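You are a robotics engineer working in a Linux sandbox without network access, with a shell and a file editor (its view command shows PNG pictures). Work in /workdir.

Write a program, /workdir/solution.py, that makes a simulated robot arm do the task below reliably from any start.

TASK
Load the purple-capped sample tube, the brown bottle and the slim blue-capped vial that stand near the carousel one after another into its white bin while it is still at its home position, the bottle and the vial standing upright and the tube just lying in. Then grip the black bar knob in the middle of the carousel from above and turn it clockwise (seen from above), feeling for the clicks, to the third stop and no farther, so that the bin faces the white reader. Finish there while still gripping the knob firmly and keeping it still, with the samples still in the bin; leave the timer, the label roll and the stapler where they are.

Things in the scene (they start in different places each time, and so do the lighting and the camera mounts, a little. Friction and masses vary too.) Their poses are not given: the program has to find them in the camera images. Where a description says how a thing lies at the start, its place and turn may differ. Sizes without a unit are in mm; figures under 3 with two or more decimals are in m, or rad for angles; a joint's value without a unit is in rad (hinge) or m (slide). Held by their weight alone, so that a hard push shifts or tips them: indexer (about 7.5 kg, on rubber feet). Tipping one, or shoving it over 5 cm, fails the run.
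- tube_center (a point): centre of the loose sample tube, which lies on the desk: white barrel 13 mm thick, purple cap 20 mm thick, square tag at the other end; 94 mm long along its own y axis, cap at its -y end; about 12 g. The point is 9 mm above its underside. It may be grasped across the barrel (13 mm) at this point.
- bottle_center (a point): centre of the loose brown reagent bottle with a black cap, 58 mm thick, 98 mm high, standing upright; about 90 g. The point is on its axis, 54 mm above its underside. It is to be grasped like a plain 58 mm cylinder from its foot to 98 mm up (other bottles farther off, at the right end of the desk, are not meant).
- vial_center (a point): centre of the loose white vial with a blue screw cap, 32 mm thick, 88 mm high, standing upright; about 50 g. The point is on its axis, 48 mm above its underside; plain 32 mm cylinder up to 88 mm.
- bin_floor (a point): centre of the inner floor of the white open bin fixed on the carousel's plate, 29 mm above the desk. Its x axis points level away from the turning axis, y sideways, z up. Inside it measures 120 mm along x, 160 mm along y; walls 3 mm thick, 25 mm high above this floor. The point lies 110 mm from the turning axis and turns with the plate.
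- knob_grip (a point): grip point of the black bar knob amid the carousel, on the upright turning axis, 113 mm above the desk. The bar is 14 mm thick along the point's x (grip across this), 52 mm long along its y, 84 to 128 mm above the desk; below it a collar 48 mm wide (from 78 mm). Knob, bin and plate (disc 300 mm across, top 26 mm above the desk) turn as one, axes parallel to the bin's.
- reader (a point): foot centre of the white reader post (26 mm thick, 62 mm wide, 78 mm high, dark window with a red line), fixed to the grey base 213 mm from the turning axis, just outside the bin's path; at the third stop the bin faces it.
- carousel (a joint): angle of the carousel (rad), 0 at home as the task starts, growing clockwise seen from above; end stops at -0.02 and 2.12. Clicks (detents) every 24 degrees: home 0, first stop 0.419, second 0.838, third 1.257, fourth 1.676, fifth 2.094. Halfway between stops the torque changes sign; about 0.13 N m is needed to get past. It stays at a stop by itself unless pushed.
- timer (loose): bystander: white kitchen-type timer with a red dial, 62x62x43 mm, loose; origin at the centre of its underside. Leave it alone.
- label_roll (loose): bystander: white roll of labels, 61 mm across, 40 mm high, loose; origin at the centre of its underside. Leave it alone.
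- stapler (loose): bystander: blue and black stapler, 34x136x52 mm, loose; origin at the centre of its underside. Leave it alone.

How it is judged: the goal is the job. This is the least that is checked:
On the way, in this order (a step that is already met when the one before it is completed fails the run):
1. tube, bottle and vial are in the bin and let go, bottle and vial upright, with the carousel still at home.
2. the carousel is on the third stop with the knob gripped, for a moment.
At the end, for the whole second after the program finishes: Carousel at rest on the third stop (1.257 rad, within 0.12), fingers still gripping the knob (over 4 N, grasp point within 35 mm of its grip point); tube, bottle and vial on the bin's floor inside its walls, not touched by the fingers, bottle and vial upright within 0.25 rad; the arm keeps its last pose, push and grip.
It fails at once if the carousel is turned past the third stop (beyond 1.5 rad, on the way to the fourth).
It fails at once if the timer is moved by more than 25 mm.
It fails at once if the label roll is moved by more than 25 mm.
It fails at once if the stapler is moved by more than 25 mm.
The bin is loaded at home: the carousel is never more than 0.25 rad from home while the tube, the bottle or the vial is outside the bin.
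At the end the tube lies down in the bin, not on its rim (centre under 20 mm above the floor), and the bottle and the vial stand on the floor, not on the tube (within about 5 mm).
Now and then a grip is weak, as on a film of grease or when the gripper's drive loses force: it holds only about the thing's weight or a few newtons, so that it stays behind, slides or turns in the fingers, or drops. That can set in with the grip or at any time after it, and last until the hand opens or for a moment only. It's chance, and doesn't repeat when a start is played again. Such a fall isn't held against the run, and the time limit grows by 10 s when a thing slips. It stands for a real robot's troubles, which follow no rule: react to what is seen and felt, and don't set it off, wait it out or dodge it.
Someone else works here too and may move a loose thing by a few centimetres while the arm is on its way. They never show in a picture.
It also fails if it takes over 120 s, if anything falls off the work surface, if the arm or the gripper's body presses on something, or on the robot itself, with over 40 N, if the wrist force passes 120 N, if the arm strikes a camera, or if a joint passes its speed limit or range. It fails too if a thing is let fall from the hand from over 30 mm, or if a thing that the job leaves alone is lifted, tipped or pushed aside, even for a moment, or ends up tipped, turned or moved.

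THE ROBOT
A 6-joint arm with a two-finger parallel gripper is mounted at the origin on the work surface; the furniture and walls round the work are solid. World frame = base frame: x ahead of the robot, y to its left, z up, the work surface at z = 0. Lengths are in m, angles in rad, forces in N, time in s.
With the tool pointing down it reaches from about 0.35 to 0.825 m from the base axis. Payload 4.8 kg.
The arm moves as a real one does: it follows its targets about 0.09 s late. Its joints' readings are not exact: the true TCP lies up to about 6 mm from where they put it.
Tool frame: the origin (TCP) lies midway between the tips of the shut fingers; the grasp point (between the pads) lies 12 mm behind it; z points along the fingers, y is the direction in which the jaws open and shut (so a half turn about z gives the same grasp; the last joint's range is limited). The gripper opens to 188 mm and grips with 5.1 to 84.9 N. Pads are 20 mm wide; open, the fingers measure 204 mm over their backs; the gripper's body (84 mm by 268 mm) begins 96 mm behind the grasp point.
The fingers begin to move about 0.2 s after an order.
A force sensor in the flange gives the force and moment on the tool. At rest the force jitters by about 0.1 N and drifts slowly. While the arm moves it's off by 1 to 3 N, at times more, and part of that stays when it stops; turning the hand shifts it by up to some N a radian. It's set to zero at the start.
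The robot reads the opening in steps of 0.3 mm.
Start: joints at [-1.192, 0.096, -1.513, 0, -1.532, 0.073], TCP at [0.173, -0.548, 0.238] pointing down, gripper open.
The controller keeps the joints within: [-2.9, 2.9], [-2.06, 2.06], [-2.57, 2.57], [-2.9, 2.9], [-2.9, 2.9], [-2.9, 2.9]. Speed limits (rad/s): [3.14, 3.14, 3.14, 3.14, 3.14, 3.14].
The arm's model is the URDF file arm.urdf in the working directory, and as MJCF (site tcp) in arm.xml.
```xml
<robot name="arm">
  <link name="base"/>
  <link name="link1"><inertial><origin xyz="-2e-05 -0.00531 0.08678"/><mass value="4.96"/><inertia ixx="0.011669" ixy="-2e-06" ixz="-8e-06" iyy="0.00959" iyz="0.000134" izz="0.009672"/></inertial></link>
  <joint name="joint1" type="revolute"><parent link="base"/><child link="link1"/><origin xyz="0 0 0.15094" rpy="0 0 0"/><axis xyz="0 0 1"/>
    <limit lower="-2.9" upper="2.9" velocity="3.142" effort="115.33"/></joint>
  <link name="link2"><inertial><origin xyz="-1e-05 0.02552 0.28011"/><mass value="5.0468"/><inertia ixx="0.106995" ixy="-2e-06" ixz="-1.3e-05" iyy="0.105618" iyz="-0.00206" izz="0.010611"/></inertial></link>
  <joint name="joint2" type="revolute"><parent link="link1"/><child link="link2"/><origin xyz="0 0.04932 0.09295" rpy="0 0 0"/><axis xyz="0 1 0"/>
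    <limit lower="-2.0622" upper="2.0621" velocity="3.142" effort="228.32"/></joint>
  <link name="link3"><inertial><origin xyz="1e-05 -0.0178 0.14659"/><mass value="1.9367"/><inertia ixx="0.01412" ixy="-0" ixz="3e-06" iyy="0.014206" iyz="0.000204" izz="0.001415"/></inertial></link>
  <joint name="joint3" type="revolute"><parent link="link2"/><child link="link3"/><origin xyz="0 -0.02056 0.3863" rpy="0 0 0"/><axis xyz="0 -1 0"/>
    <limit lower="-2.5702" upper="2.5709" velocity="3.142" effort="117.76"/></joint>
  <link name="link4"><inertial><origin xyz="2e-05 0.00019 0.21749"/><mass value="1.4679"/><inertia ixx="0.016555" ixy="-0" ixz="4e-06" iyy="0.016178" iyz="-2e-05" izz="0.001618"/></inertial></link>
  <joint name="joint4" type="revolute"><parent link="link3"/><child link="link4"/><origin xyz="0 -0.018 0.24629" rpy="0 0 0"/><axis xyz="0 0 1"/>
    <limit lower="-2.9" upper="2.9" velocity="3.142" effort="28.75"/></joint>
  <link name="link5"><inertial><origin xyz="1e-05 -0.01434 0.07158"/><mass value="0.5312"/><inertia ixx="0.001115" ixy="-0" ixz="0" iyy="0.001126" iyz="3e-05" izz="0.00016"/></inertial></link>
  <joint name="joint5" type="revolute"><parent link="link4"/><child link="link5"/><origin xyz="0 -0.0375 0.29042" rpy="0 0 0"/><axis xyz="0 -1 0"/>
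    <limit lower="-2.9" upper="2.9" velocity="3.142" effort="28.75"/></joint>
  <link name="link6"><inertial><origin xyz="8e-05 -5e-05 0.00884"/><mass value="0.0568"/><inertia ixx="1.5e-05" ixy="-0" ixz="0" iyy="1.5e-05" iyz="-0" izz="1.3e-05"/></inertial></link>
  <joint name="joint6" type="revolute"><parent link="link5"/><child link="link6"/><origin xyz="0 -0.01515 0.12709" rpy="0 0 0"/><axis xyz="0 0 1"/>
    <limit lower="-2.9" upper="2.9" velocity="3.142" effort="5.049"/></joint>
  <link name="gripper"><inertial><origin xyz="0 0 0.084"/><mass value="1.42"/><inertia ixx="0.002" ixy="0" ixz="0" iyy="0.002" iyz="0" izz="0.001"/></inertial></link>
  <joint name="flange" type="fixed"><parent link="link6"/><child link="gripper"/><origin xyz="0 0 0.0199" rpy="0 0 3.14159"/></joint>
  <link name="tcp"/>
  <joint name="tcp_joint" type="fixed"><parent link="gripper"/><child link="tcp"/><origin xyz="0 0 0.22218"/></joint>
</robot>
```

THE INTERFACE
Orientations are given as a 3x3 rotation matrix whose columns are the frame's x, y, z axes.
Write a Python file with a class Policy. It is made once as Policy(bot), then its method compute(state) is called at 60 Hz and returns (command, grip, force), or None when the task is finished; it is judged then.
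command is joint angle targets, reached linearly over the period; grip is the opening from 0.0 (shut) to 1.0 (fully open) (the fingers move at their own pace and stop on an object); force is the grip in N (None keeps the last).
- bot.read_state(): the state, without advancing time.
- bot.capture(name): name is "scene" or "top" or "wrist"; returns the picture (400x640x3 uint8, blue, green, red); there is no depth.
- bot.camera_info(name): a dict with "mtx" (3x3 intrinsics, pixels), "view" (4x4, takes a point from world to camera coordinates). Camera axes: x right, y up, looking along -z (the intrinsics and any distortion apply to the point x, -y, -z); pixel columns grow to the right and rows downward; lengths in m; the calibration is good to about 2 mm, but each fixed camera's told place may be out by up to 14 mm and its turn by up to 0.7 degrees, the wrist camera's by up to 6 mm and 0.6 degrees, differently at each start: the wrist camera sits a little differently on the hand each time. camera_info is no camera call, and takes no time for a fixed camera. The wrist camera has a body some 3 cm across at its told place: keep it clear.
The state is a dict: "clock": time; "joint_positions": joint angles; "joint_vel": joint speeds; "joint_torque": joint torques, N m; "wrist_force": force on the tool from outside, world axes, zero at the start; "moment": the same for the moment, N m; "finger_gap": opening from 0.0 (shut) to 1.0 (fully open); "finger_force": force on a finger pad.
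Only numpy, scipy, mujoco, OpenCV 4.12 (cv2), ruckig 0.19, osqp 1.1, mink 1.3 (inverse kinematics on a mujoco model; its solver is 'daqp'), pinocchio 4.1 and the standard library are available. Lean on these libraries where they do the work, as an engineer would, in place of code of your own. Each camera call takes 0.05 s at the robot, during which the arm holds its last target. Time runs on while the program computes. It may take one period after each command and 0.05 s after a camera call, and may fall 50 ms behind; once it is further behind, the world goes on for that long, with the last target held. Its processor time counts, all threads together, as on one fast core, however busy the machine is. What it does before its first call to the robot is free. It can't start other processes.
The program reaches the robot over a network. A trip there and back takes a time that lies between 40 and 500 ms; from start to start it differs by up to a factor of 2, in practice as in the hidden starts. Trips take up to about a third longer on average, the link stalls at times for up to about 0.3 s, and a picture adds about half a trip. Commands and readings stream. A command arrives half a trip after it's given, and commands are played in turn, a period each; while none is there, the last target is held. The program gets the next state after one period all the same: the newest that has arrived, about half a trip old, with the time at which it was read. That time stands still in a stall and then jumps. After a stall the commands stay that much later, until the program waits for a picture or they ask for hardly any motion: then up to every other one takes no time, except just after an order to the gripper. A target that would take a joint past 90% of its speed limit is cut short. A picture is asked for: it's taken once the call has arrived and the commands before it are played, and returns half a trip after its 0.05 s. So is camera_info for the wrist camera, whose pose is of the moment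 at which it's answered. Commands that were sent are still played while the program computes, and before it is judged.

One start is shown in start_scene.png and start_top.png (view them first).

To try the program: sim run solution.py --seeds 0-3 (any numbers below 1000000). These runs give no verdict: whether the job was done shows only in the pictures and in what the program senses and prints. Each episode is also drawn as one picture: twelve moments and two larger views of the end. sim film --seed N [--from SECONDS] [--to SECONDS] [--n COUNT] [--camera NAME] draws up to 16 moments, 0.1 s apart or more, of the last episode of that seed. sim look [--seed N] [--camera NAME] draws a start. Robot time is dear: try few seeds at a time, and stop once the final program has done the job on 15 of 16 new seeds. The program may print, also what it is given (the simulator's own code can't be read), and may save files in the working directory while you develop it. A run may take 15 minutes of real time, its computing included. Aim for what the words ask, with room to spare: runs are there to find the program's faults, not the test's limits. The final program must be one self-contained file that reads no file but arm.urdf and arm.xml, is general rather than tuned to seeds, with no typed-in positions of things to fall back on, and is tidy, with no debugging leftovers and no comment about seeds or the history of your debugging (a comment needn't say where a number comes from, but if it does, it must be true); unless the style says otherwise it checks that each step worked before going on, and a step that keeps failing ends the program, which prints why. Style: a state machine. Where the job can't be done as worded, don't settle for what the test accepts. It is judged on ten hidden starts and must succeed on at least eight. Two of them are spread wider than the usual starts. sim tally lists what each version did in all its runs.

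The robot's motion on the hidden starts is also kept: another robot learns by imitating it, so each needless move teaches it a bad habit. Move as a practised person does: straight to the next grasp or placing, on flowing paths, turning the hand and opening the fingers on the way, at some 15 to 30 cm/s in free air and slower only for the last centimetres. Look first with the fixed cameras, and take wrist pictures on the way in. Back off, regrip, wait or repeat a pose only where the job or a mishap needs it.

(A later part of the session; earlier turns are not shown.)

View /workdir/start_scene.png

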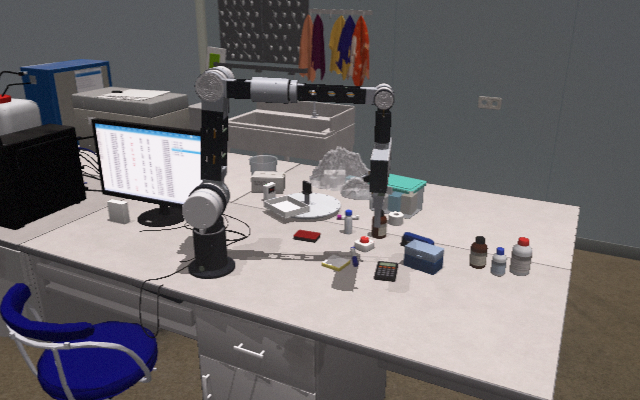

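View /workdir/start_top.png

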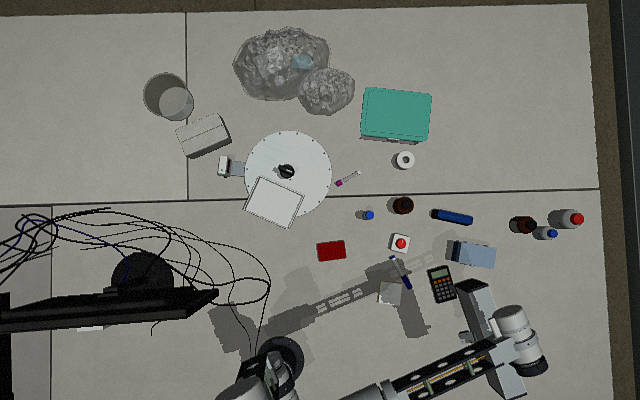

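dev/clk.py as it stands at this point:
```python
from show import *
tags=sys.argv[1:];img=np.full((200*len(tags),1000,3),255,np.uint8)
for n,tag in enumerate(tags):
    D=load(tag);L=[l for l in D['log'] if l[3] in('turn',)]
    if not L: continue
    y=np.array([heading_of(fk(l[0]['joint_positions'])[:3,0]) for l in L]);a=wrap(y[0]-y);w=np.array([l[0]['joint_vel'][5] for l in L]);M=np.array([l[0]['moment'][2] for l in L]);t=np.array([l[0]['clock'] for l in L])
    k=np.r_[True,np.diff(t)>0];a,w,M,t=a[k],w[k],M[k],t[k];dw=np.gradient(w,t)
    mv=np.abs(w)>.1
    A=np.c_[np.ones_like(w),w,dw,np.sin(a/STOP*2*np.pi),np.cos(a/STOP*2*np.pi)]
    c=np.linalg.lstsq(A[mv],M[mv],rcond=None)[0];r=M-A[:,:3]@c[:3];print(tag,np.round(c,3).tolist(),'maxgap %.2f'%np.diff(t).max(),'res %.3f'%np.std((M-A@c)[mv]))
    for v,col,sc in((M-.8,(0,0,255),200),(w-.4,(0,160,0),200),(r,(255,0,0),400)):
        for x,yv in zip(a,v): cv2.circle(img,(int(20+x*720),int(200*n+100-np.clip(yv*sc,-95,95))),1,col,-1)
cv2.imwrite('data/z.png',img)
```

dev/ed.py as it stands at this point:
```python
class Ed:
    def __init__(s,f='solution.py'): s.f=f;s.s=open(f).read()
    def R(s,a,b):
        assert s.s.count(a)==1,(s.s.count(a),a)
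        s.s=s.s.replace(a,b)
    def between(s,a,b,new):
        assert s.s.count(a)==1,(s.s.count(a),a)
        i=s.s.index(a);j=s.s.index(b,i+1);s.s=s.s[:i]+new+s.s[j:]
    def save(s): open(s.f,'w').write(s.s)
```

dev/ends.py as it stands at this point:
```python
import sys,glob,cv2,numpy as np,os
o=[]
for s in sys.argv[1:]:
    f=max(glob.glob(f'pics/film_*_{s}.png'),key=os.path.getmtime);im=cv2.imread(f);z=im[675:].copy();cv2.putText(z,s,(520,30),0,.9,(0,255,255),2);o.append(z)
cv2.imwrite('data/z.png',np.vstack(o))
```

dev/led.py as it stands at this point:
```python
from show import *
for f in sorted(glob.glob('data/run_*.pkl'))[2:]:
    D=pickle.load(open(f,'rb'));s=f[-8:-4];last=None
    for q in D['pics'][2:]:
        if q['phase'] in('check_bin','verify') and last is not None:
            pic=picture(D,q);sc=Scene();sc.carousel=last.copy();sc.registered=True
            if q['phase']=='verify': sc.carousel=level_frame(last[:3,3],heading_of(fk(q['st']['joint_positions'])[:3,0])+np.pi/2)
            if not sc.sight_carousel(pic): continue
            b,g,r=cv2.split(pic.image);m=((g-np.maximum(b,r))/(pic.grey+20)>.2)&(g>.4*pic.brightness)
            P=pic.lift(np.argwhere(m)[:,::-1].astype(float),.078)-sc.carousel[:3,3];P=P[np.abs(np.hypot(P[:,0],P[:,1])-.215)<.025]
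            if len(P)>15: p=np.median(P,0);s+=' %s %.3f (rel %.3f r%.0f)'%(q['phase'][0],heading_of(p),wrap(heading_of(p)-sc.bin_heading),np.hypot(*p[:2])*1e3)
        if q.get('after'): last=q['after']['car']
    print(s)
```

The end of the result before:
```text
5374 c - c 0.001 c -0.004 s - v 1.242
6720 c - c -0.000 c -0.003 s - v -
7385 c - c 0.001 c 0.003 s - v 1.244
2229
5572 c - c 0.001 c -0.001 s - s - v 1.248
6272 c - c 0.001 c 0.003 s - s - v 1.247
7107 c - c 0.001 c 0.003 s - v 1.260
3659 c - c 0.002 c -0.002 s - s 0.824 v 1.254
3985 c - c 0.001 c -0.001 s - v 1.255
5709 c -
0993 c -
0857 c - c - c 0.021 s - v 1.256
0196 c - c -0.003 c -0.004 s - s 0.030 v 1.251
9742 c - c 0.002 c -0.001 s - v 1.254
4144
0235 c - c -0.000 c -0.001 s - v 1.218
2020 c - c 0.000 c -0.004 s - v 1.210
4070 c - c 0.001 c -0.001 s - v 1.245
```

```bash
cd /workdir && awk 'length>115 {print FNR": "$0}' solution.py; sim run dev/wrap.py --seeds 108 2>&1 | grep -v drawn | tail; python dev/led.py | tail -1; sed -n 1,85p solution.py
```

```text
646:         fit = picture.fit(lid, make_frame(centre), [15 * MM, 15 * MM, 0, 0, 0, 0.02], 1.5 * TOP_CAMERA_ERROR * scale)
seed 108: ran (42.66 s, 1.69 s of it while the program computed)
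  peaks (forces smoothed over 0.04 s; joint_speed as a share of its limit): {'wrist_N': 12.35, 'joint_speed': 0.56}; upsets: ['tube was moved 27 mm at 3.2 s']
  printed:
    [ 10.7 s] the tube is set down in the bin
    [ 19.9 s] the bottle is set down in the bin
    [ 30.8 s] the vial is set down in the bin
    [ 40.4 s] felt 3 of 3 clicks
    [ 41.0 s] done: the carousel is seen to be at 1.22 rad
    saved 1799225925012
1 run
"""Load the tube, the bottle and the vial into the carousel's bin, then turn it to the third stop.

The top camera gives a first map of the desk. The wrist camera, calibrated on the robot's own
fingers, corrects that map on the way in to each grasp and each placing. Everything is located by
fitting the outline of a solid model to the picture. `Policy` is the state machine; it relies on
`Scene` (what is where), the plan_* functions (where the hand goes) and `Arm` (moving and feeling).

Lengths are in m and angles in rad. A `frame` is a 4x4 matrix. A hand `pose` is
[x, y, z, yaw, pitch, roll] of the TCP, with zero pitch and roll when the fingers point down.
"""
from collections import Counter, deque, namedtuple
from copy import copy
from dataclasses import dataclass
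from enum import Enum, auto
from functools import cached_property
from inspect import isgenerator
from itertools import product
from pathlib import Path

import cv2
import mink
import mujoco
import numpy as np
import ruckig
from scipy.optimize import least_squares
from scipy.spatial import cKDTree
from scipy.spatial.transform import Rotation

MM = 1e-3
DT = 1 / 60
UP = np.array([0.0, 0.0, 1.0])

# Hand and arm
FULL_OPENING = 188 * MM
PAD_DEPTH = 12 * MM             # grasp point behind the TCP
TIP_DEPTH = 3.5 * MM            # the finger tips, as seen and felt, end this short of the TCP
HAND_LENGTH = 0.37              # from the wrist to the TCP
JOINT_SPEED = 2.0               # rad/s
REACH = (0.28, 0.86)            # things outside this ring round the base are not ours

# Carousel, in a frame on the desk under its axis with x towards the bin
STOP = np.radians(24)
GOAL_ANGLE = 3 * STOP
PLATE_RADIUS, PLATE_TOP = 150 * MM, 26 * MM
DOT_RING = 141 * MM             # the plate carries one dark dot per stop on this radius
BIN_CENTRE = np.array([110, 0]) * MM
BIN_HALF = np.array([60, 80]) * MM
BIN_FLOOR, BIN_TOP, BIN_WALL = 29 * MM, 54 * MM, 3 * MM
READER_DISTANCE, READER_TOP = 213 * MM, 78 * MM
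READER_LAMP = np.array([210, 17.7, 78]) * MM    # the green lamp on the reader, with the bin facing it
KNOB_THICKNESS, KNOB_GRIP_HEIGHT, KNOB_TOP = 14 * MM, 113 * MM, 128 * MM
KNOB_OPENING, KNOB_FORCE = 40 * MM, 75.0
CLICK_TORQUE = 0.04             # N m, the least fall in torque that counts as a click

# Grasping and moving
VIEW_OPENING = 64 * MM          # the fingers hide little from the wrist camera ...
WIDE_VIEW_OPENING = 90 * MM     # ... nor the desk beside a lying sample
RELEASE_PLAY = 7 * MM
STANDING_TIP_HEIGHT = 57 * MM   # finger tips on a standing sample pass over all the bystanders
LYING_TIP_HEIGHT = 0.5 * MM
GOOD_CLEARANCE, MIN_CLEARANCE = 8 * MM, 1 * MM
TRAVEL_SPEED, CARRY_SPEED = 0.27, 0.21
TURN_SPEED = 0.27               # rad/s; the drag of a faster turn can twist the base on its feet
SEARCH_HEIGHT, SWING = 0.28, 0.35
MAX_TRIES = 5
TOP_CAMERA_ERROR = 20 * MM

# Outline scores
SURE, LIKELY = 0.72, 0.45

# Surroundings
CLUTTER_TOP = 52 * MM           # the stapler, tallest of the bystanders
WHITE_CLUTTER_TOP = 40 * MM     # the label roll and the timer
STORAGE_BOX_TOP = 130 * MM      # the teal-lidded box, which the gripper's body can reach


# ---------------------------------------------------------------------------------- geometry

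def make_frame(position, rotation=np.eye(3)):
    frame = np.eye(4)
    frame[:3, :3], frame[:3, 3] = rotation, position
    return frame


def level_frame(position, yaw):
Traceback (most recent call last):
  File "/workdir/dev/led.py", line 8, in <module>
    if not sc.sight_carousel(pic): continue
           ~~~~~~~~~~~~~~~~~^^^^^
  File "/workdir/solution.py", line 625, in sight_carousel
    if not self.sight_reader(picture) and not any(sample.loaded for sample in self.samples):
           ~~~~~~~~~~~~~~~~~^^^^^^^^^
  File "/workdir/solution.py", line 634, in sight_reader
    slip = wrap(heading_of(lamp) - heading_of(READER_LAMP) + GOAL_ANGLE - self.home)
                ~~~~~~~~~~~~~~~~~~~~~~~~~~~~~~~~~~~~~~~~~~~~~~~~~~~~~~~~^~~~~~~~~~~
TypeError: unsupported operand type(s) for -: 'float' and 'NoneType'
```

```bash
cd /workdir && sed -i 's/sc.registered=True/sc.registered=True;sc.home=0./' dev/led.py; python dev/led.py | tail -1; python dev/clk.py 5012 9742; python dev/show.py 5012 34.3 41.2 18 | cut -c1-160
```

View /workdir/data/z.png

```text
5012 c 1.429 (rel -1.172 r210) c 1.428 (rel -1.176 r211) v 1.378 (rel 0.046 r211)
5012 [0.07, 1.968, -0.026, 0.049, -0.079] maxgap 0.19 res 0.036
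9742 [0.071, 2.162, -0.066, 0.092, -0.059] maxgap 0.12 res 0.014
34.56 grip_knob [559.5 -79.6 101. ] [559.5 -79.6 101.8] F [-2.1 -2.3 -0.6] M [-3.2  3.4 -1.7] g 0.0 39.9 0.0
34.84 grip_knob [559.5 -79.6 101. ] [559.7 -79.6 101.2] F [-1.6 -2.3 -0.4] M [-3.   4.  -0.5] g 0.0 28.5 0.0
35.13 turn [559.5 -79.6 101. ] [560.9 -80.4 101.2] F [ 2.  -2.9  0.1] M [  8.8 -34.8  -2.2] g 0.0 13.6 75.0
35.48 turn [559.5 -79.6 101. ] [560.9 -80.4 101.2] F [ 3.4 -3.  -1. ] M [  1.  -69.2   3. ] g 0.0 13.6 75.0
35.74 turn [559.5 -79.6 101. ] [560.9 -80.4 101.2] F [ 3.6 -3.1 -1.6] M [-18.6 -78.9  55.5] g 0.0 13.6 75.2
36.05 turn [559.5 -79.6 101. ] [560.3 -80.4 101.2] F [ 2.8 -3.7 -0.4] M [-29.2 -67.4  61.3] g 0.0 13.6 75.2
36.31 turn [559.5 -79.6 101. ] [560.1 -80.4 101.2] F [ 2.6 -4.4  0.2] M [-51.8 -68.6  66.4] g 0.0 13.6 75.2
36.58 turn [559.5 -79.6 101. ] [560.1 -80.5 101.2] F [ 3.4 -4.5 -0.6] M [-61.1 -78.7  55.4] g 0.0 13.6 75.1
36.97 turn [559.5 -79.6 101. ] [560.2 -80.6 101.2] F [ 4.5 -4.5 -1.5] M [ -72.8 -105.6   29.2] g 0.0 13.6 74.9
37.27 turn [559.5 -79.6 101. ] [560.3 -80.8 101.2] F [ 4.9 -4.  -1.8] M [ -69.2 -122.8   54.9] g 0.0 13.6 75.1
37.52 turn [559.5 -79.6 101. ] [560.1 -80.8 101.2] F [ 3.4 -3.7 -1.4] M [-68.2 -93.9  63.1] g 0.0 13.6 75.1
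37.88 turn [559.5 -79.6 101. ] [560.  -80.9 101.2] F [ 2.3 -3.8 -0.5] M [-66.7 -68.   71.1] g 0.0 13.6 75.2
38.14 turn [559.5 -79.6 101. ] [559.8 -81.  101.2] F [ 2.7 -3.2 -0.2] M [-65.2 -80.6  65.7] g 0.0 13.6 75.1
38.41 turn [559.5 -79.6 101. ] [559.9 -81.1 101.2] F [ 3.4 -3.5 -0.6] M [-70.7 -94.   56.7] g 0.0 13.6 75.1
38.77 turn [559.5 -79.6 101. ] [559.9 -81.3 101.2] F [ 3.2 -3.1 -1.5] M [ -76.7 -101.8   42.9] g 0.0 13.6 75.0
38.98 turn [559.5 -79.6 101. ] [559.9 -81.4 101.2] F [ 4.1 -3.  -1.4] M [ -76.2 -106.7   57.6] g 0.0 13.6 75.1
39.35 turn [559.5 -79.6 101. ] [559.7 -81.6 101.2] F [ 2.7 -2.  -1.2] M [-72.9 -74.4  65.2] g 0.0 13.6 75.2
39.65 turn [559.5 -79.6 101. ] [559.7 -81.7 101.2] F [ 3.5 -2.8 -1.8] M [-75.2 -86.7  73.2] g 0.0 13.6 75.3
39.96 turn [559.5 -79.6 101. ] [559.7 -81.9 101.2] F [ 3.4 -2.2 -1.9] M [-79.9 -85.2  61.5] g 0.0 13.6 75.2
40.23 turn [559.5 -79.6 101. ] [559.7 -82.  101.2] F [ 4.  -2.5 -2.4] M [-84.1 -82.7  50.3] g 0.0 13.6 75.2
```

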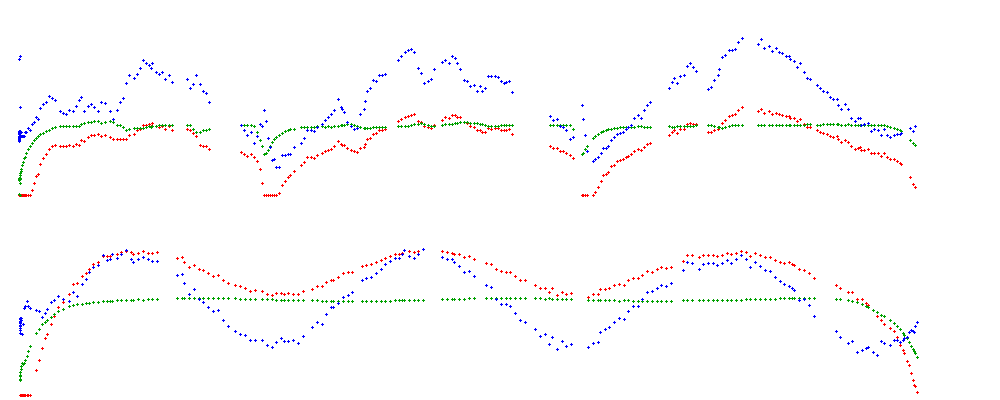

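```bash
cd /workdir && python - <<'E'
import sys; sys.path.insert(0,'dev')
from ed import Ed
e=Ed()
e.R("TURN_SPEED = 0.27               # rad/s; the drag of a faster turn can twist the base on its feet","TURN_SPEED = 0.33               # rad/s; the carousel's drag grows with it")
e.R("abs(scene.angle - GOAL_ANGLE) > 0.04","abs(scene.angle - GOAL_ANGLE) > 0.025")
e.R("""        fit = picture.fit(lid, make_frame(centre), [15 * MM, 15 * MM, 0, 0, 0, 0.02], 1.5 * TOP_CAMERA_ERROR * scale)
""","""        fit = picture.fit(lid, make_frame(centre), [15 * MM, 15 * MM, 0, 0, 0, 0.02], reach=30 * MM * scale)
""")
e.R("""fingers, corrects that map on the way in to each grasp and each placing. Everything is located by
fitting the outline of a solid model to the picture.""","""fingers, corrects that map on the way in to each grasp and each placing. Things are located by
fitting the outline of a solid model to the picture.""")
e.R('"""Points (x, y) near a sample on the desk that are not bare desk, lit or shaded."""','"""Points (x, y) where the picture shows neither this sample nor bare desk, lit or shaded."""')
e.R('"the carousel is off its stop"','"the carousel is a little off its stop"')
e.save()
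E
md5sum solution.py; sim run solution.py --seeds 108,200-203 2>&1 | grep -v drawn; python dev/ends.py 200 201 202 203 108 108; cat > dev/fold.py <<'E'
import cv2,numpy as np
z=cv2.imread('/workdir/data/z.png');h=len(z)//2;cv2.imwrite('/workdir/data/z.png',cv2.resize(np.hstack([z[:h],z[h:]]),None,fx=.8,fy=.8,interpolation=cv2.INTER_AREA))
E
python dev/fold.py
```

View /workdir/data/z.png

```text
faf22b50daff2234c752f7a4ff08a941  solution.py
seed 108: ran (42.58 s, 1.41 s of it while the program computed)
  peaks (forces smoothed over 0.04 s; joint_speed as a share of its limit): {'wrist_N': 11.07, 'joint_speed': 0.56}; upsets: ['tube was moved 27 mm at 2.8 s']
  printed:
    [ 10.3 s] the tube is set down in the bin
    [ 19.4 s] the bottle is set down in the bin
    [ 30.1 s] the vial is set down in the bin
    [ 38.9 s] felt 3 of 3 clicks
    [ 39.5 s] the carousel is a little off its stop; trying again
    [ 40.9 s] done: the carousel is seen to be at 1.25 rad
seed 200: ran (43.72 s, 1.17 s of it while the program computed)
  peaks (forces smoothed over 0.04 s; joint_speed as a share of its limit): {'wrist_N': 10.53, 'joint_speed': 0.57}
  printed:
    [  8.0 s] the grip on the tube went weak; trying again
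    [ 13.0 s] the tube is set down in the bin
    [ 22.8 s] the bottle is set down in the bin
    [ 32.7 s] the vial is set down in the bin
    [ 41.5 s] felt 3 of 3 clicks
    [ 42.0 s] done: the carousel is seen to be at 1.25 rad
seed 201: ran (39.12 s, 1.08 s of it while the program computed)
  peaks (forces smoothed over 0.04 s; joint_speed as a share of its limit): {'wrist_N': 8.98, 'joint_speed': 0.54}
  printed:
    [ 10.2 s] the tube is set down in the bin
    [ 18.8 s] the bottle is set down in the bin
    [ 28.5 s] the vial is set down in the bin
    [ 37.0 s] felt 3 of 3 clicks
    [ 37.5 s] done: the carousel is seen to be at 1.26 rad
seed 202: ran (46.58 s, 1.23 s of it while the program computed)
  peaks (forces smoothed over 0.04 s; joint_speed as a share of its limit): {'wrist_N': 13.88, 'joint_speed': 0.56}
  printed:
    [ 12.0 s] the bottle is set down in the bin
    [ 17.3 s] the tube stayed behind; trying again
    [ 25.7 s] the tube is set down in the bin
    [ 35.6 s] the vial is set down in the bin
    [ 44.3 s] felt 3 of 3 clicks
    [ 45.0 s] done: the carousel is seen to be at 1.25 rad
seed 203: ran (41.52 s, 1.14 s of it while the program computed)
  peaks (forces smoothed over 0.04 s; joint_speed as a share of its limit): {'wrist_N': 13.05, 'joint_speed': 0.57}; upsets: ['tube was moved 23 mm at 2.6 s']
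  printed:
    [ 11.5 s] the tube is set down in the bin
    [ 21.1 s] the bottle is set down in the bin
    [ 30.9 s] the vial is set down in the bin
    [ 39.4 s] felt 3 of 3 clicks
    [ 39.9 s] done: the carousel is seen to be at 1.27 rad
5 run
```

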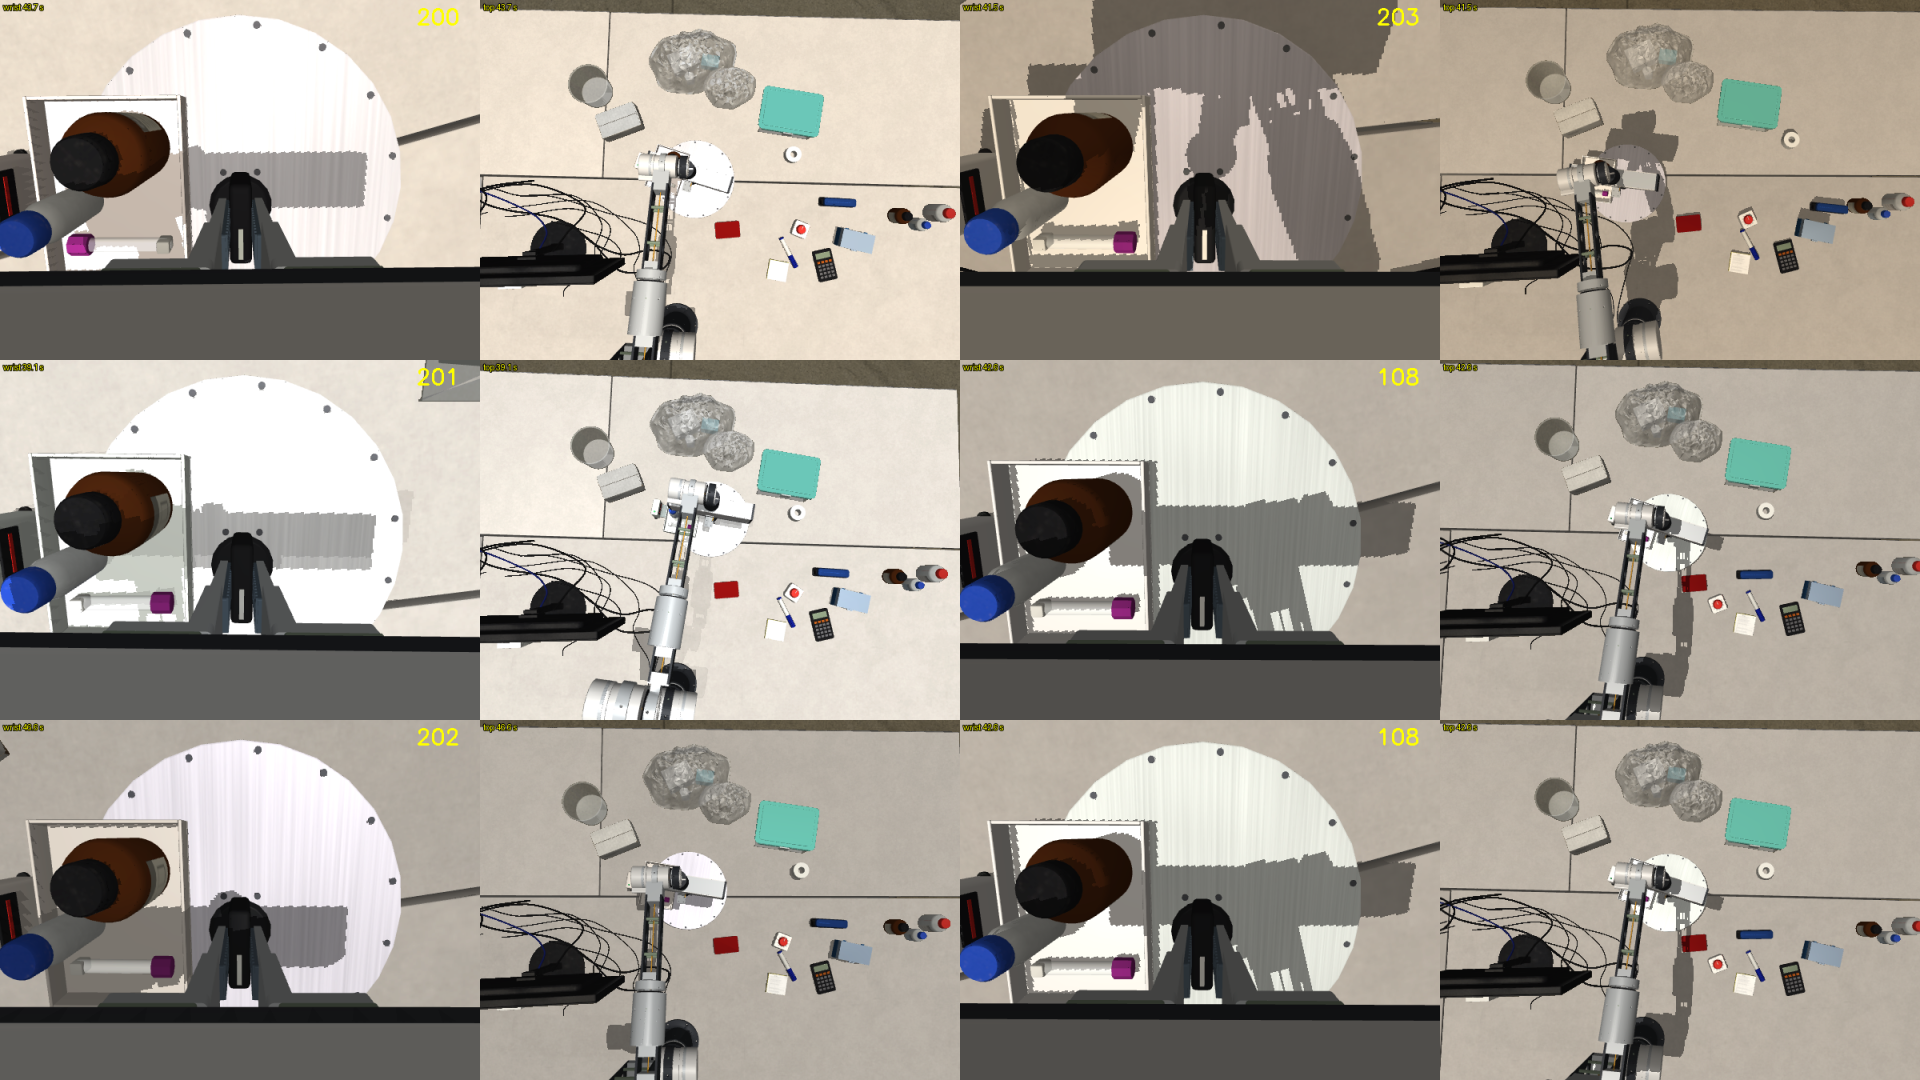

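```bash
cd /workdir && sim run solution.py --seeds 204-209 2>&1 | grep -v drawn; python dev/ends.py 204 205 206 207 208 209; python dev/fold.py
```

View /workdir/data/z.png

```text
seed 204: ran (43.17 s, 0.96 s of it while the program computed)
  peaks (forces smoothed over 0.04 s; joint_speed as a share of its limit): {'wrist_N': 12.3, 'joint_speed': 0.58}
  printed:
    [ 11.5 s] the tube is set down in the bin
    [ 22.9 s] the bottle is set down in the bin
    [ 32.5 s] the vial is set down in the bin
    [ 40.9 s] felt 3 of 3 clicks
    [ 41.5 s] done: the carousel is seen to be at 1.26 rad
seed 205: ran (38.3 s, 0.87 s of it while the program computed)
  peaks (forces smoothed over 0.04 s; joint_speed as a share of its limit): {'wrist_N': 10.73, 'joint_speed': 0.56}; upsets: ['tube was moved 21 mm at 2.7 s']
  printed:
    [  9.9 s] the tube is set down in the bin
    [ 19.6 s] the bottle is set down in the bin
    [ 28.1 s] the vial is set down in the bin
    [ 36.2 s] felt 3 of 3 clicks
    [ 36.7 s] done: the carousel is seen to be at 1.26 rad
seed 206: ran (39.73 s, 1.11 s of it while the program computed)
  peaks (forces smoothed over 0.04 s; joint_speed as a share of its limit): {'wrist_N': 8.93, 'joint_speed': 0.58}; upsets: ['tube was moved 22 mm at 2.8 s']
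  printed:
    [ 10.6 s] the tube is set down in the bin
    [ 19.3 s] the bottle is set down in the bin
    [ 29.7 s] the vial is set down in the bin
    [ 37.8 s] felt 3 of 3 clicks
    [ 38.3 s] done: the carousel is seen to be at 1.26 rad
seed 207: ran (40.96 s, 0.82 s of it while the program computed)
  peaks (forces smoothed over 0.04 s; joint_speed as a share of its limit): {'wrist_N': 16.31, 'joint_speed': 0.56}; upsets: ['tube was moved 16 mm at 2.8 s']
  printed:
    [ 11.1 s] the tube is set down in the bin
    [ 21.7 s] the bottle is set down in the bin
    [ 30.3 s] the vial is set down in the bin
    [ 38.9 s] felt 3 of 3 clicks
    [ 39.5 s] done: the carousel is seen to be at 1.26 rad
seed 208: ran (44.39 s, 1.31 s of it while the program computed)
  peaks (forces smoothed over 0.04 s; joint_speed as a share of its limit): {'wrist_N': 12.13, 'joint_speed': 0.58}
  printed:
    [ 12.1 s] the tube is set down in the bin
    [ 22.5 s] the bottle is set down in the bin
    [ 33.2 s] the vial is set down in the bin
    [ 42.0 s] felt 3 of 3 clicks
    [ 42.7 s] done: the carousel is seen to be at 1.26 rad
seed 209: ran (39.18 s, 1.15 s of it while the program computed)
  peaks (forces smoothed over 0.04 s; joint_speed as a share of its limit): {'wrist_N': 10.94, 'joint_speed': 0.57}
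  printed:
    [ 10.4 s] the tube is set down in the bin
    [ 19.4 s] the bottle is set down in the bin
    [ 29.1 s] the vial is set down in the bin
    [ 37.2 s] felt 3 of 3 clicks
    [ 37.7 s] done: the carousel is seen to be at 1.26 rad
6 run
```

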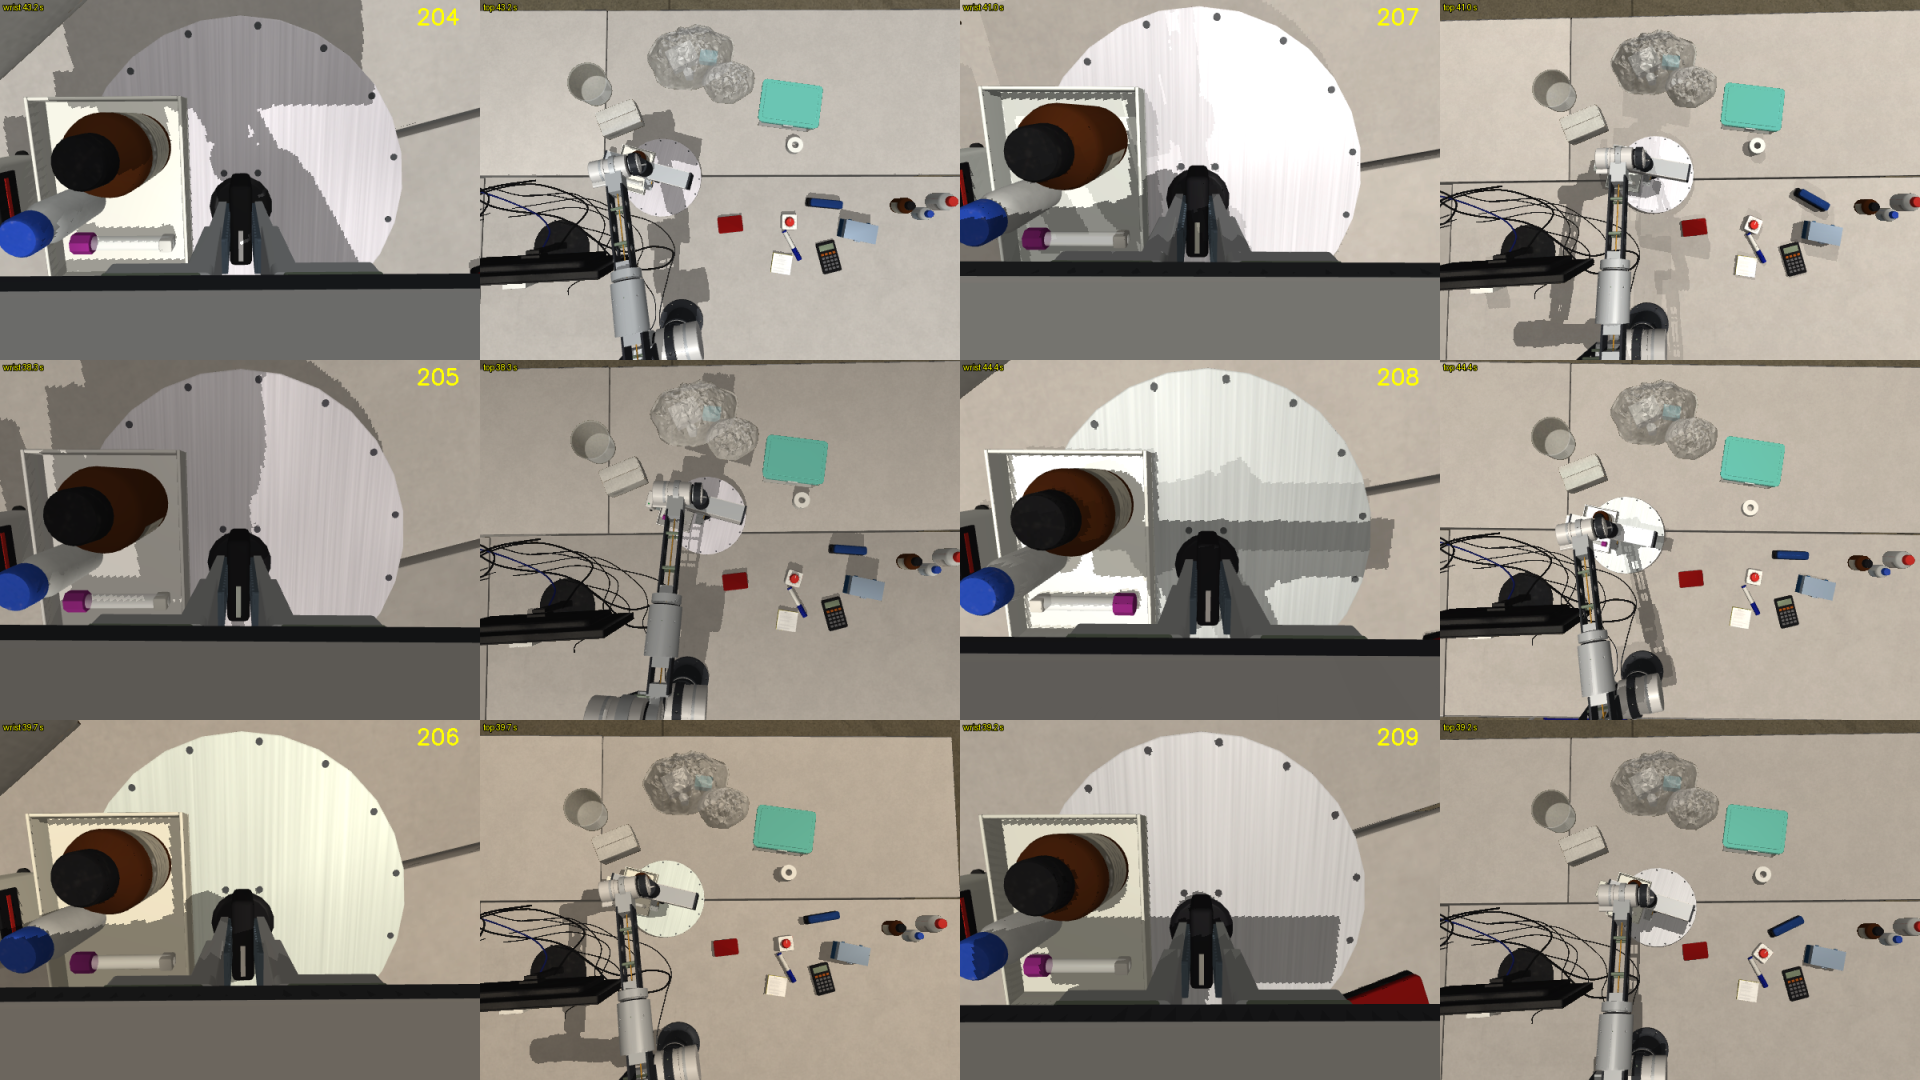

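```bash
cd /workdir && sim run solution.py --seeds 210-215 2>&1 | grep -v drawn; python dev/ends.py 210 211 212 213 214 215; python dev/fold.py
```

View /workdir/data/z.png

```text
seed 210: ran (41.12 s, 1.2 s of it while the program computed)
  peaks (forces smoothed over 0.04 s; joint_speed as a share of its limit): {'wrist_N': 11.79, 'joint_speed': 0.55}; upsets: ['tube was moved 23 mm at 3.1 s']
  printed:
    [ 11.1 s] the tube is set down in the bin
    [ 20.2 s] the bottle is set down in the bin
    [ 30.1 s] the vial is set down in the bin
    [ 38.8 s] felt 3 of 3 clicks
    [ 39.5 s] done: the carousel is seen to be at 1.26 rad
seed 211: ran (44.28 s, 0.77 s of it while the program computed)
  peaks (forces smoothed over 0.04 s; joint_speed as a share of its limit): {'wrist_N': 15.06, 'joint_speed': 0.57}; upsets: ['tube was moved 22 mm at 3.2 s']
  printed:
    [ 10.8 s] the tube is set down in the bin
    [ 21.3 s] the bottle is set down in the bin
    [ 27.9 s] the grip on the vial went weak; trying again
    [ 33.8 s] the vial is set down in the bin
    [ 42.2 s] felt 3 of 3 clicks
    [ 42.8 s] done: the carousel is seen to be at 1.26 rad
seed 212: ran (40.46 s, 1.55 s of it while the program computed)
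  peaks (forces smoothed over 0.04 s; joint_speed as a share of its limit): {'wrist_N': 10.7, 'joint_speed': 0.51}
  printed:
    [ 11.3 s] the bottle is set down in the bin
    [ 20.5 s] the vial is set down in the bin
    [ 29.9 s] the tube is set down in the bin
    [ 38.4 s] felt 3 of 3 clicks
    [ 38.9 s] done: the carousel is seen to be at 1.25 rad
seed 213: ran (42.89 s, 0.91 s of it while the program computed)
  peaks (forces smoothed over 0.04 s; joint_speed as a share of its limit): {'wrist_N': 13.58, 'joint_speed': 0.58}
  printed:
    [ 11.4 s] the tube is set down in the bin
    [ 21.3 s] the bottle is set down in the bin
    [ 31.9 s] the vial is set down in the bin
    [ 40.6 s] felt 3 of 3 clicks
    [ 41.2 s] done: the carousel is seen to be at 1.26 rad
seed 214: ran (39.57 s, 1.02 s of it while the program computed)
  peaks (forces smoothed over 0.04 s; joint_speed as a share of its limit): {'wrist_N': 16.3, 'joint_speed': 0.55}; upsets: ['tube was moved 24 mm at 2.7 s']
  printed:
    [ 10.3 s] the tube is set down in the bin
    [ 20.2 s] the bottle is set down in the bin
    [ 29.1 s] the vial is set down in the bin
    [ 37.5 s] felt 3 of 3 clicks
    [ 38.0 s] done: the carousel is seen to be at 1.26 rad
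seed 215: ran (38.62 s, 0.87 s of it while the program computed)
  peaks (forces smoothed over 0.04 s; joint_speed as a share of its limit): {'wrist_N': 14.21, 'joint_speed': 0.56}; upsets: ['tube was moved 25 mm at 2.5 s']
  printed:
    [  9.6 s] the tube is set down in the bin
    [ 19.2 s] the bottle is set down in the bin
    [ 28.1 s] the vial is set down in the bin
    [ 36.5 s] felt 3 of 3 clicks
    [ 37.1 s] done: the carousel is seen to be at 1.24 rad
6 run
```

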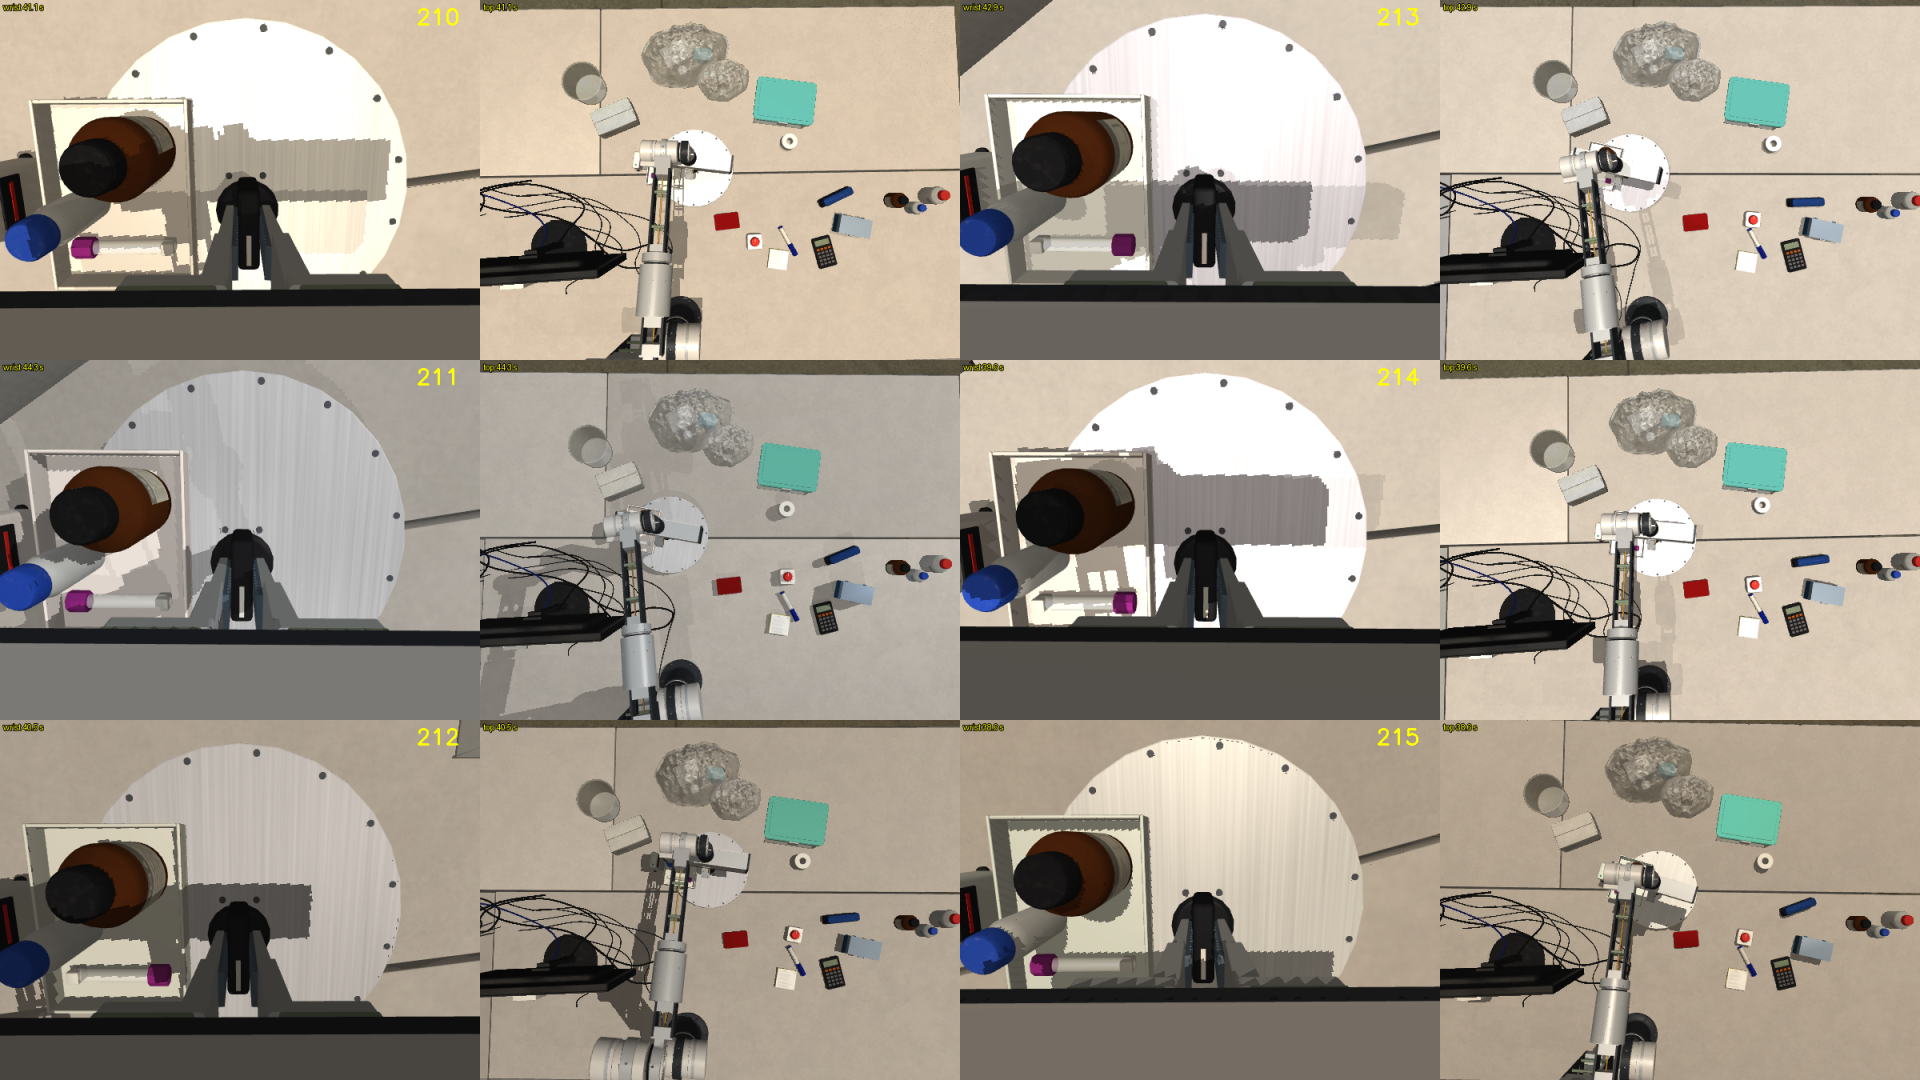

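```bash
cd /workdir && for s in $(seq 200 215); do sim film --seed $s --from 0 --to 36 --n 2 --camera top; done | tail -2; python - <<'E'
import cv2,glob,os,numpy as np
o=[]
for s in range(200,216):
    im=cv2.imread(max(glob.glob(f'pics/part_*_{s}.png'),key=os.path.getmtime));h,w=im.shape[:2]
    if s==200: print(im.shape)
    cols=[c for c in(2,4) if im[:,w*2//c:].size==0 or im[:,w*2//c:].max()==0][-1];w//=cols
    a,b=im[:,:w],im[:,w:2*w];d=cv2.absdiff(a,b).max(2);z=(a*.6).astype(np.uint8);z[d>18]=(0,0,255)
    z=cv2.resize(z[int(h*.2):int(h*.8),int(w*.48):int(w*.93)],(400,400));cv2.putText(z,str(s),(5,20),0,.7,(0,255,255));o.append(z)
cv2.imwrite('data/z.png',np.vstack([np.hstack(o[r:r+4]) for r in range(0,16,4)]))
E
sim tally; md5sum solution.py; wc -l solution.py; grep -n -i "seed\|debug\|todo\|open(" solution.py
```

View /workdir/data/z.png

```text
picture: /workdir/pics/part_15_214.png
picture: /workdir/pics/part_16_215.png
(450, 1200, 3)
version 1, dev/probe.py: 2 runs, on seeds 0-1; peak wrist force 0 N, highest fall 0 mm, largest shift of a thing to be left alone 0 mm
version 2, dev/explore.py: 1 runs, on seeds 0; peak wrist force 15 N, highest fall 0 mm, largest shift of a thing to be left alone 0 mm
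version 3, dev/wrap.py: 8 runs, on seeds 0-5,8; peak wrist force 32 N, highest fall 1 mm, largest shift of a thing to be left alone 0 mm
version 4, dev/wrap.py: 8 runs, on seeds 5,8-9,104,108; peak wrist force 30 N, highest fall 1 mm, largest shift of a thing to be left alone 3 mm
version 5, dev/drop.py: 1 runs, on seeds 10; peak wrist force 3 N, highest fall 0 mm, largest shift of a thing to be left alone 0 mm
version 6, dev/drop.py: 1 runs, on seeds 10; peak wrist force 11 N, highest fall 72 mm, largest shift of a thing to be left alone 0 mm
version 7, dev/drop.py: 2 runs, on seeds 11-12; peak wrist force 20 N, highest fall 93 mm, largest shift of a thing to be left alone 0 mm
version 8, dev/weak.py: 1 runs, on seeds 25; peak wrist force 13 N, highest fall 48 mm, largest shift of a thing to be left alone 0 mm
version 9, dev/pb.py: 1 runs, on seeds 41; peak wrist force 15 N, highest fall 0 mm, largest shift of a thing to be left alone 0 mm
version 10, solution.py: 10 runs, on seeds 100-109; peak wrist force 34 N, highest fall 1 mm, largest shift of a thing to be left alone 8 mm
version 11, solution.py as it stands: 17 runs, on seeds 108,200-215; peak wrist force 16 N, highest fall 1 mm, largest shift of a thing to be left alone 0 mm
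faf22b50daff2234c752f7a4ff08a941  solution.py
1573 solution.py
1131:    def open(self, opening):
1307:            yield from arm.open(opening)
1327:        yield from arm.open(opening)
1556:        yield from self.arm.open(VIEW_OPENING)
```

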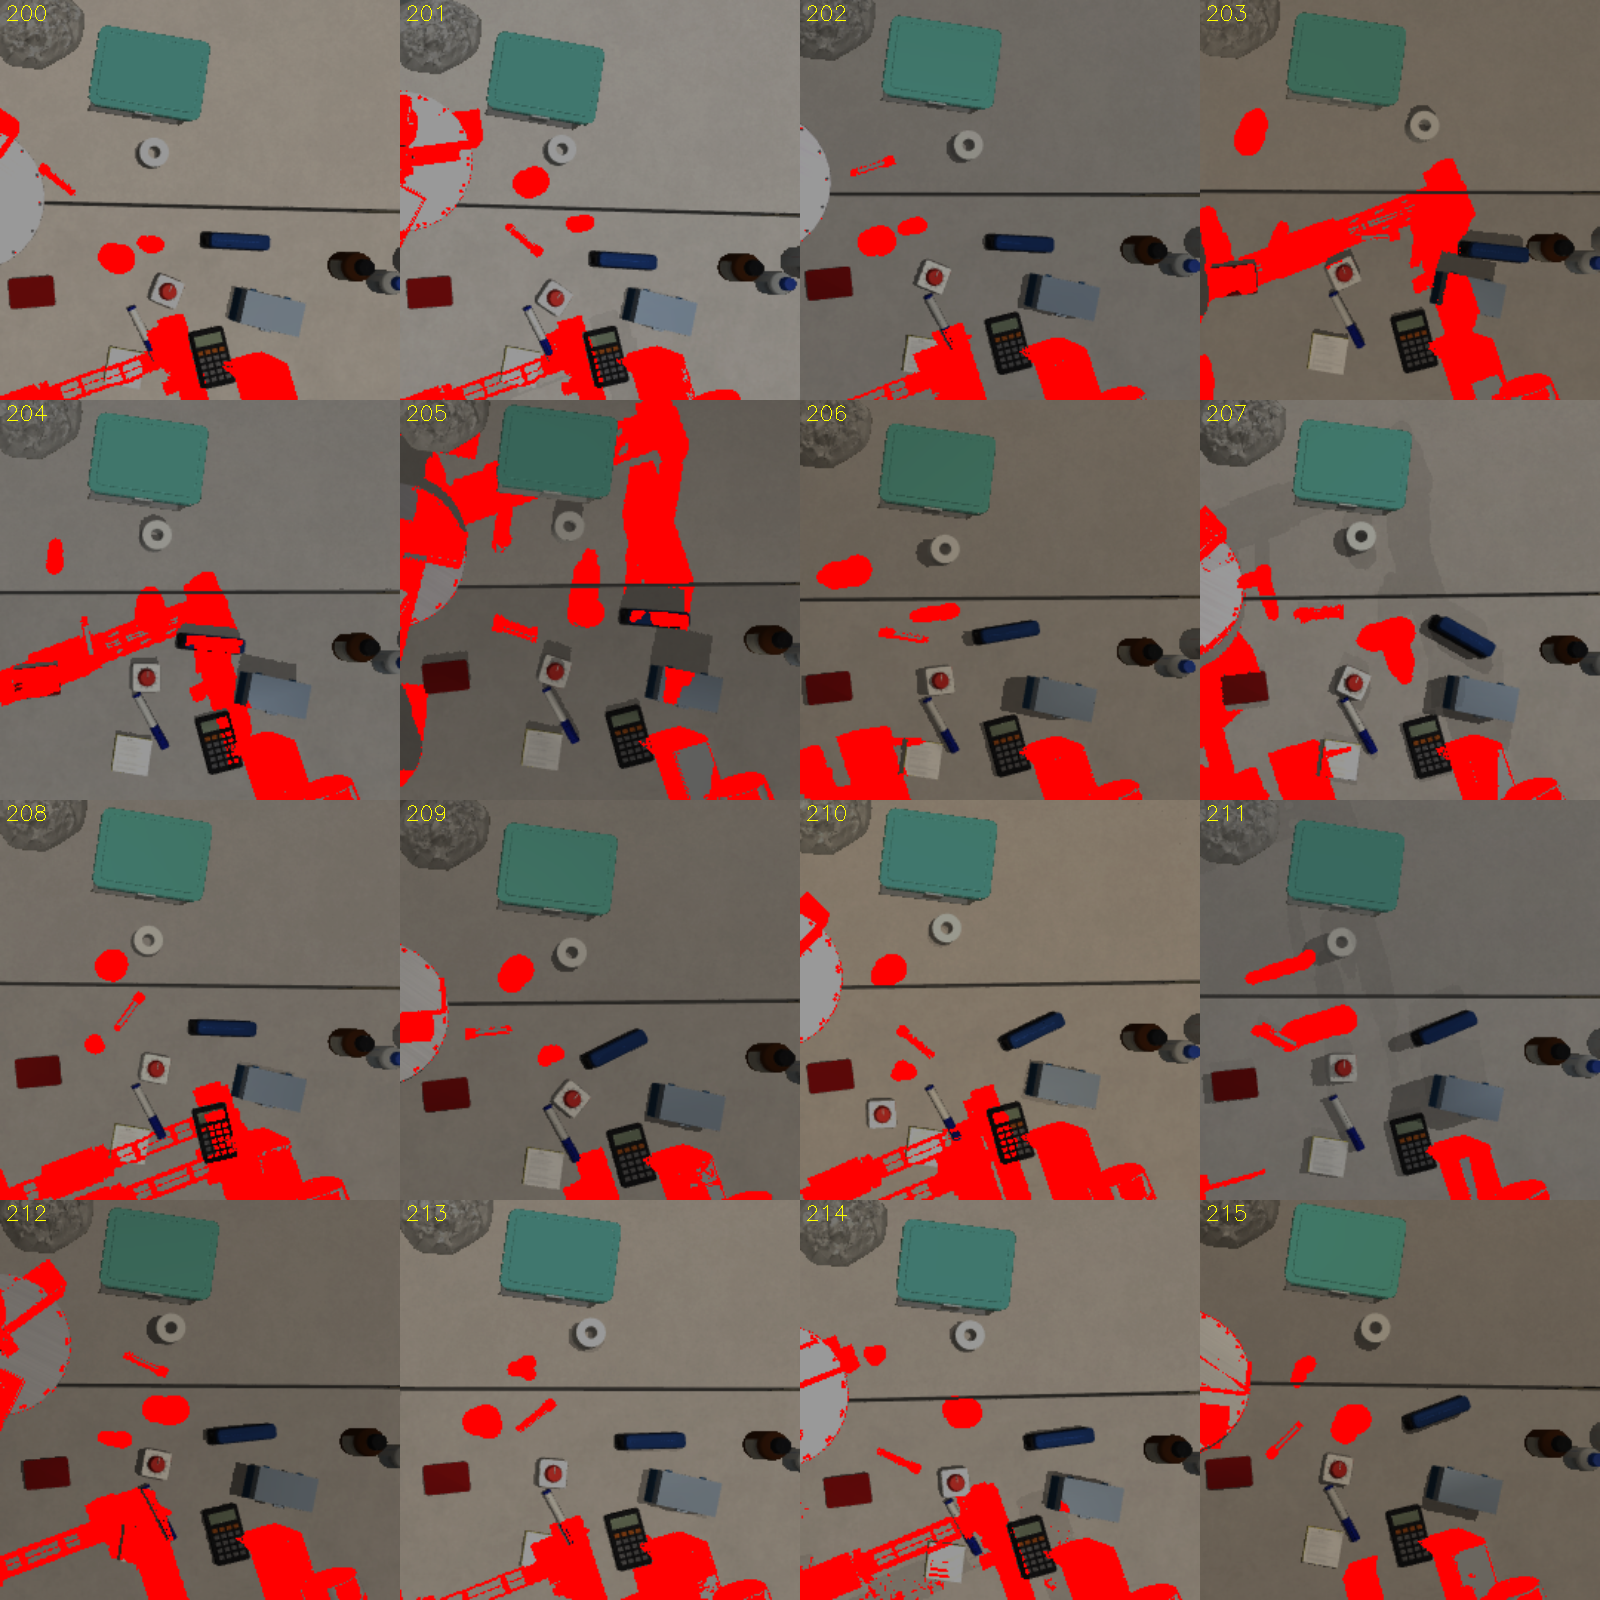

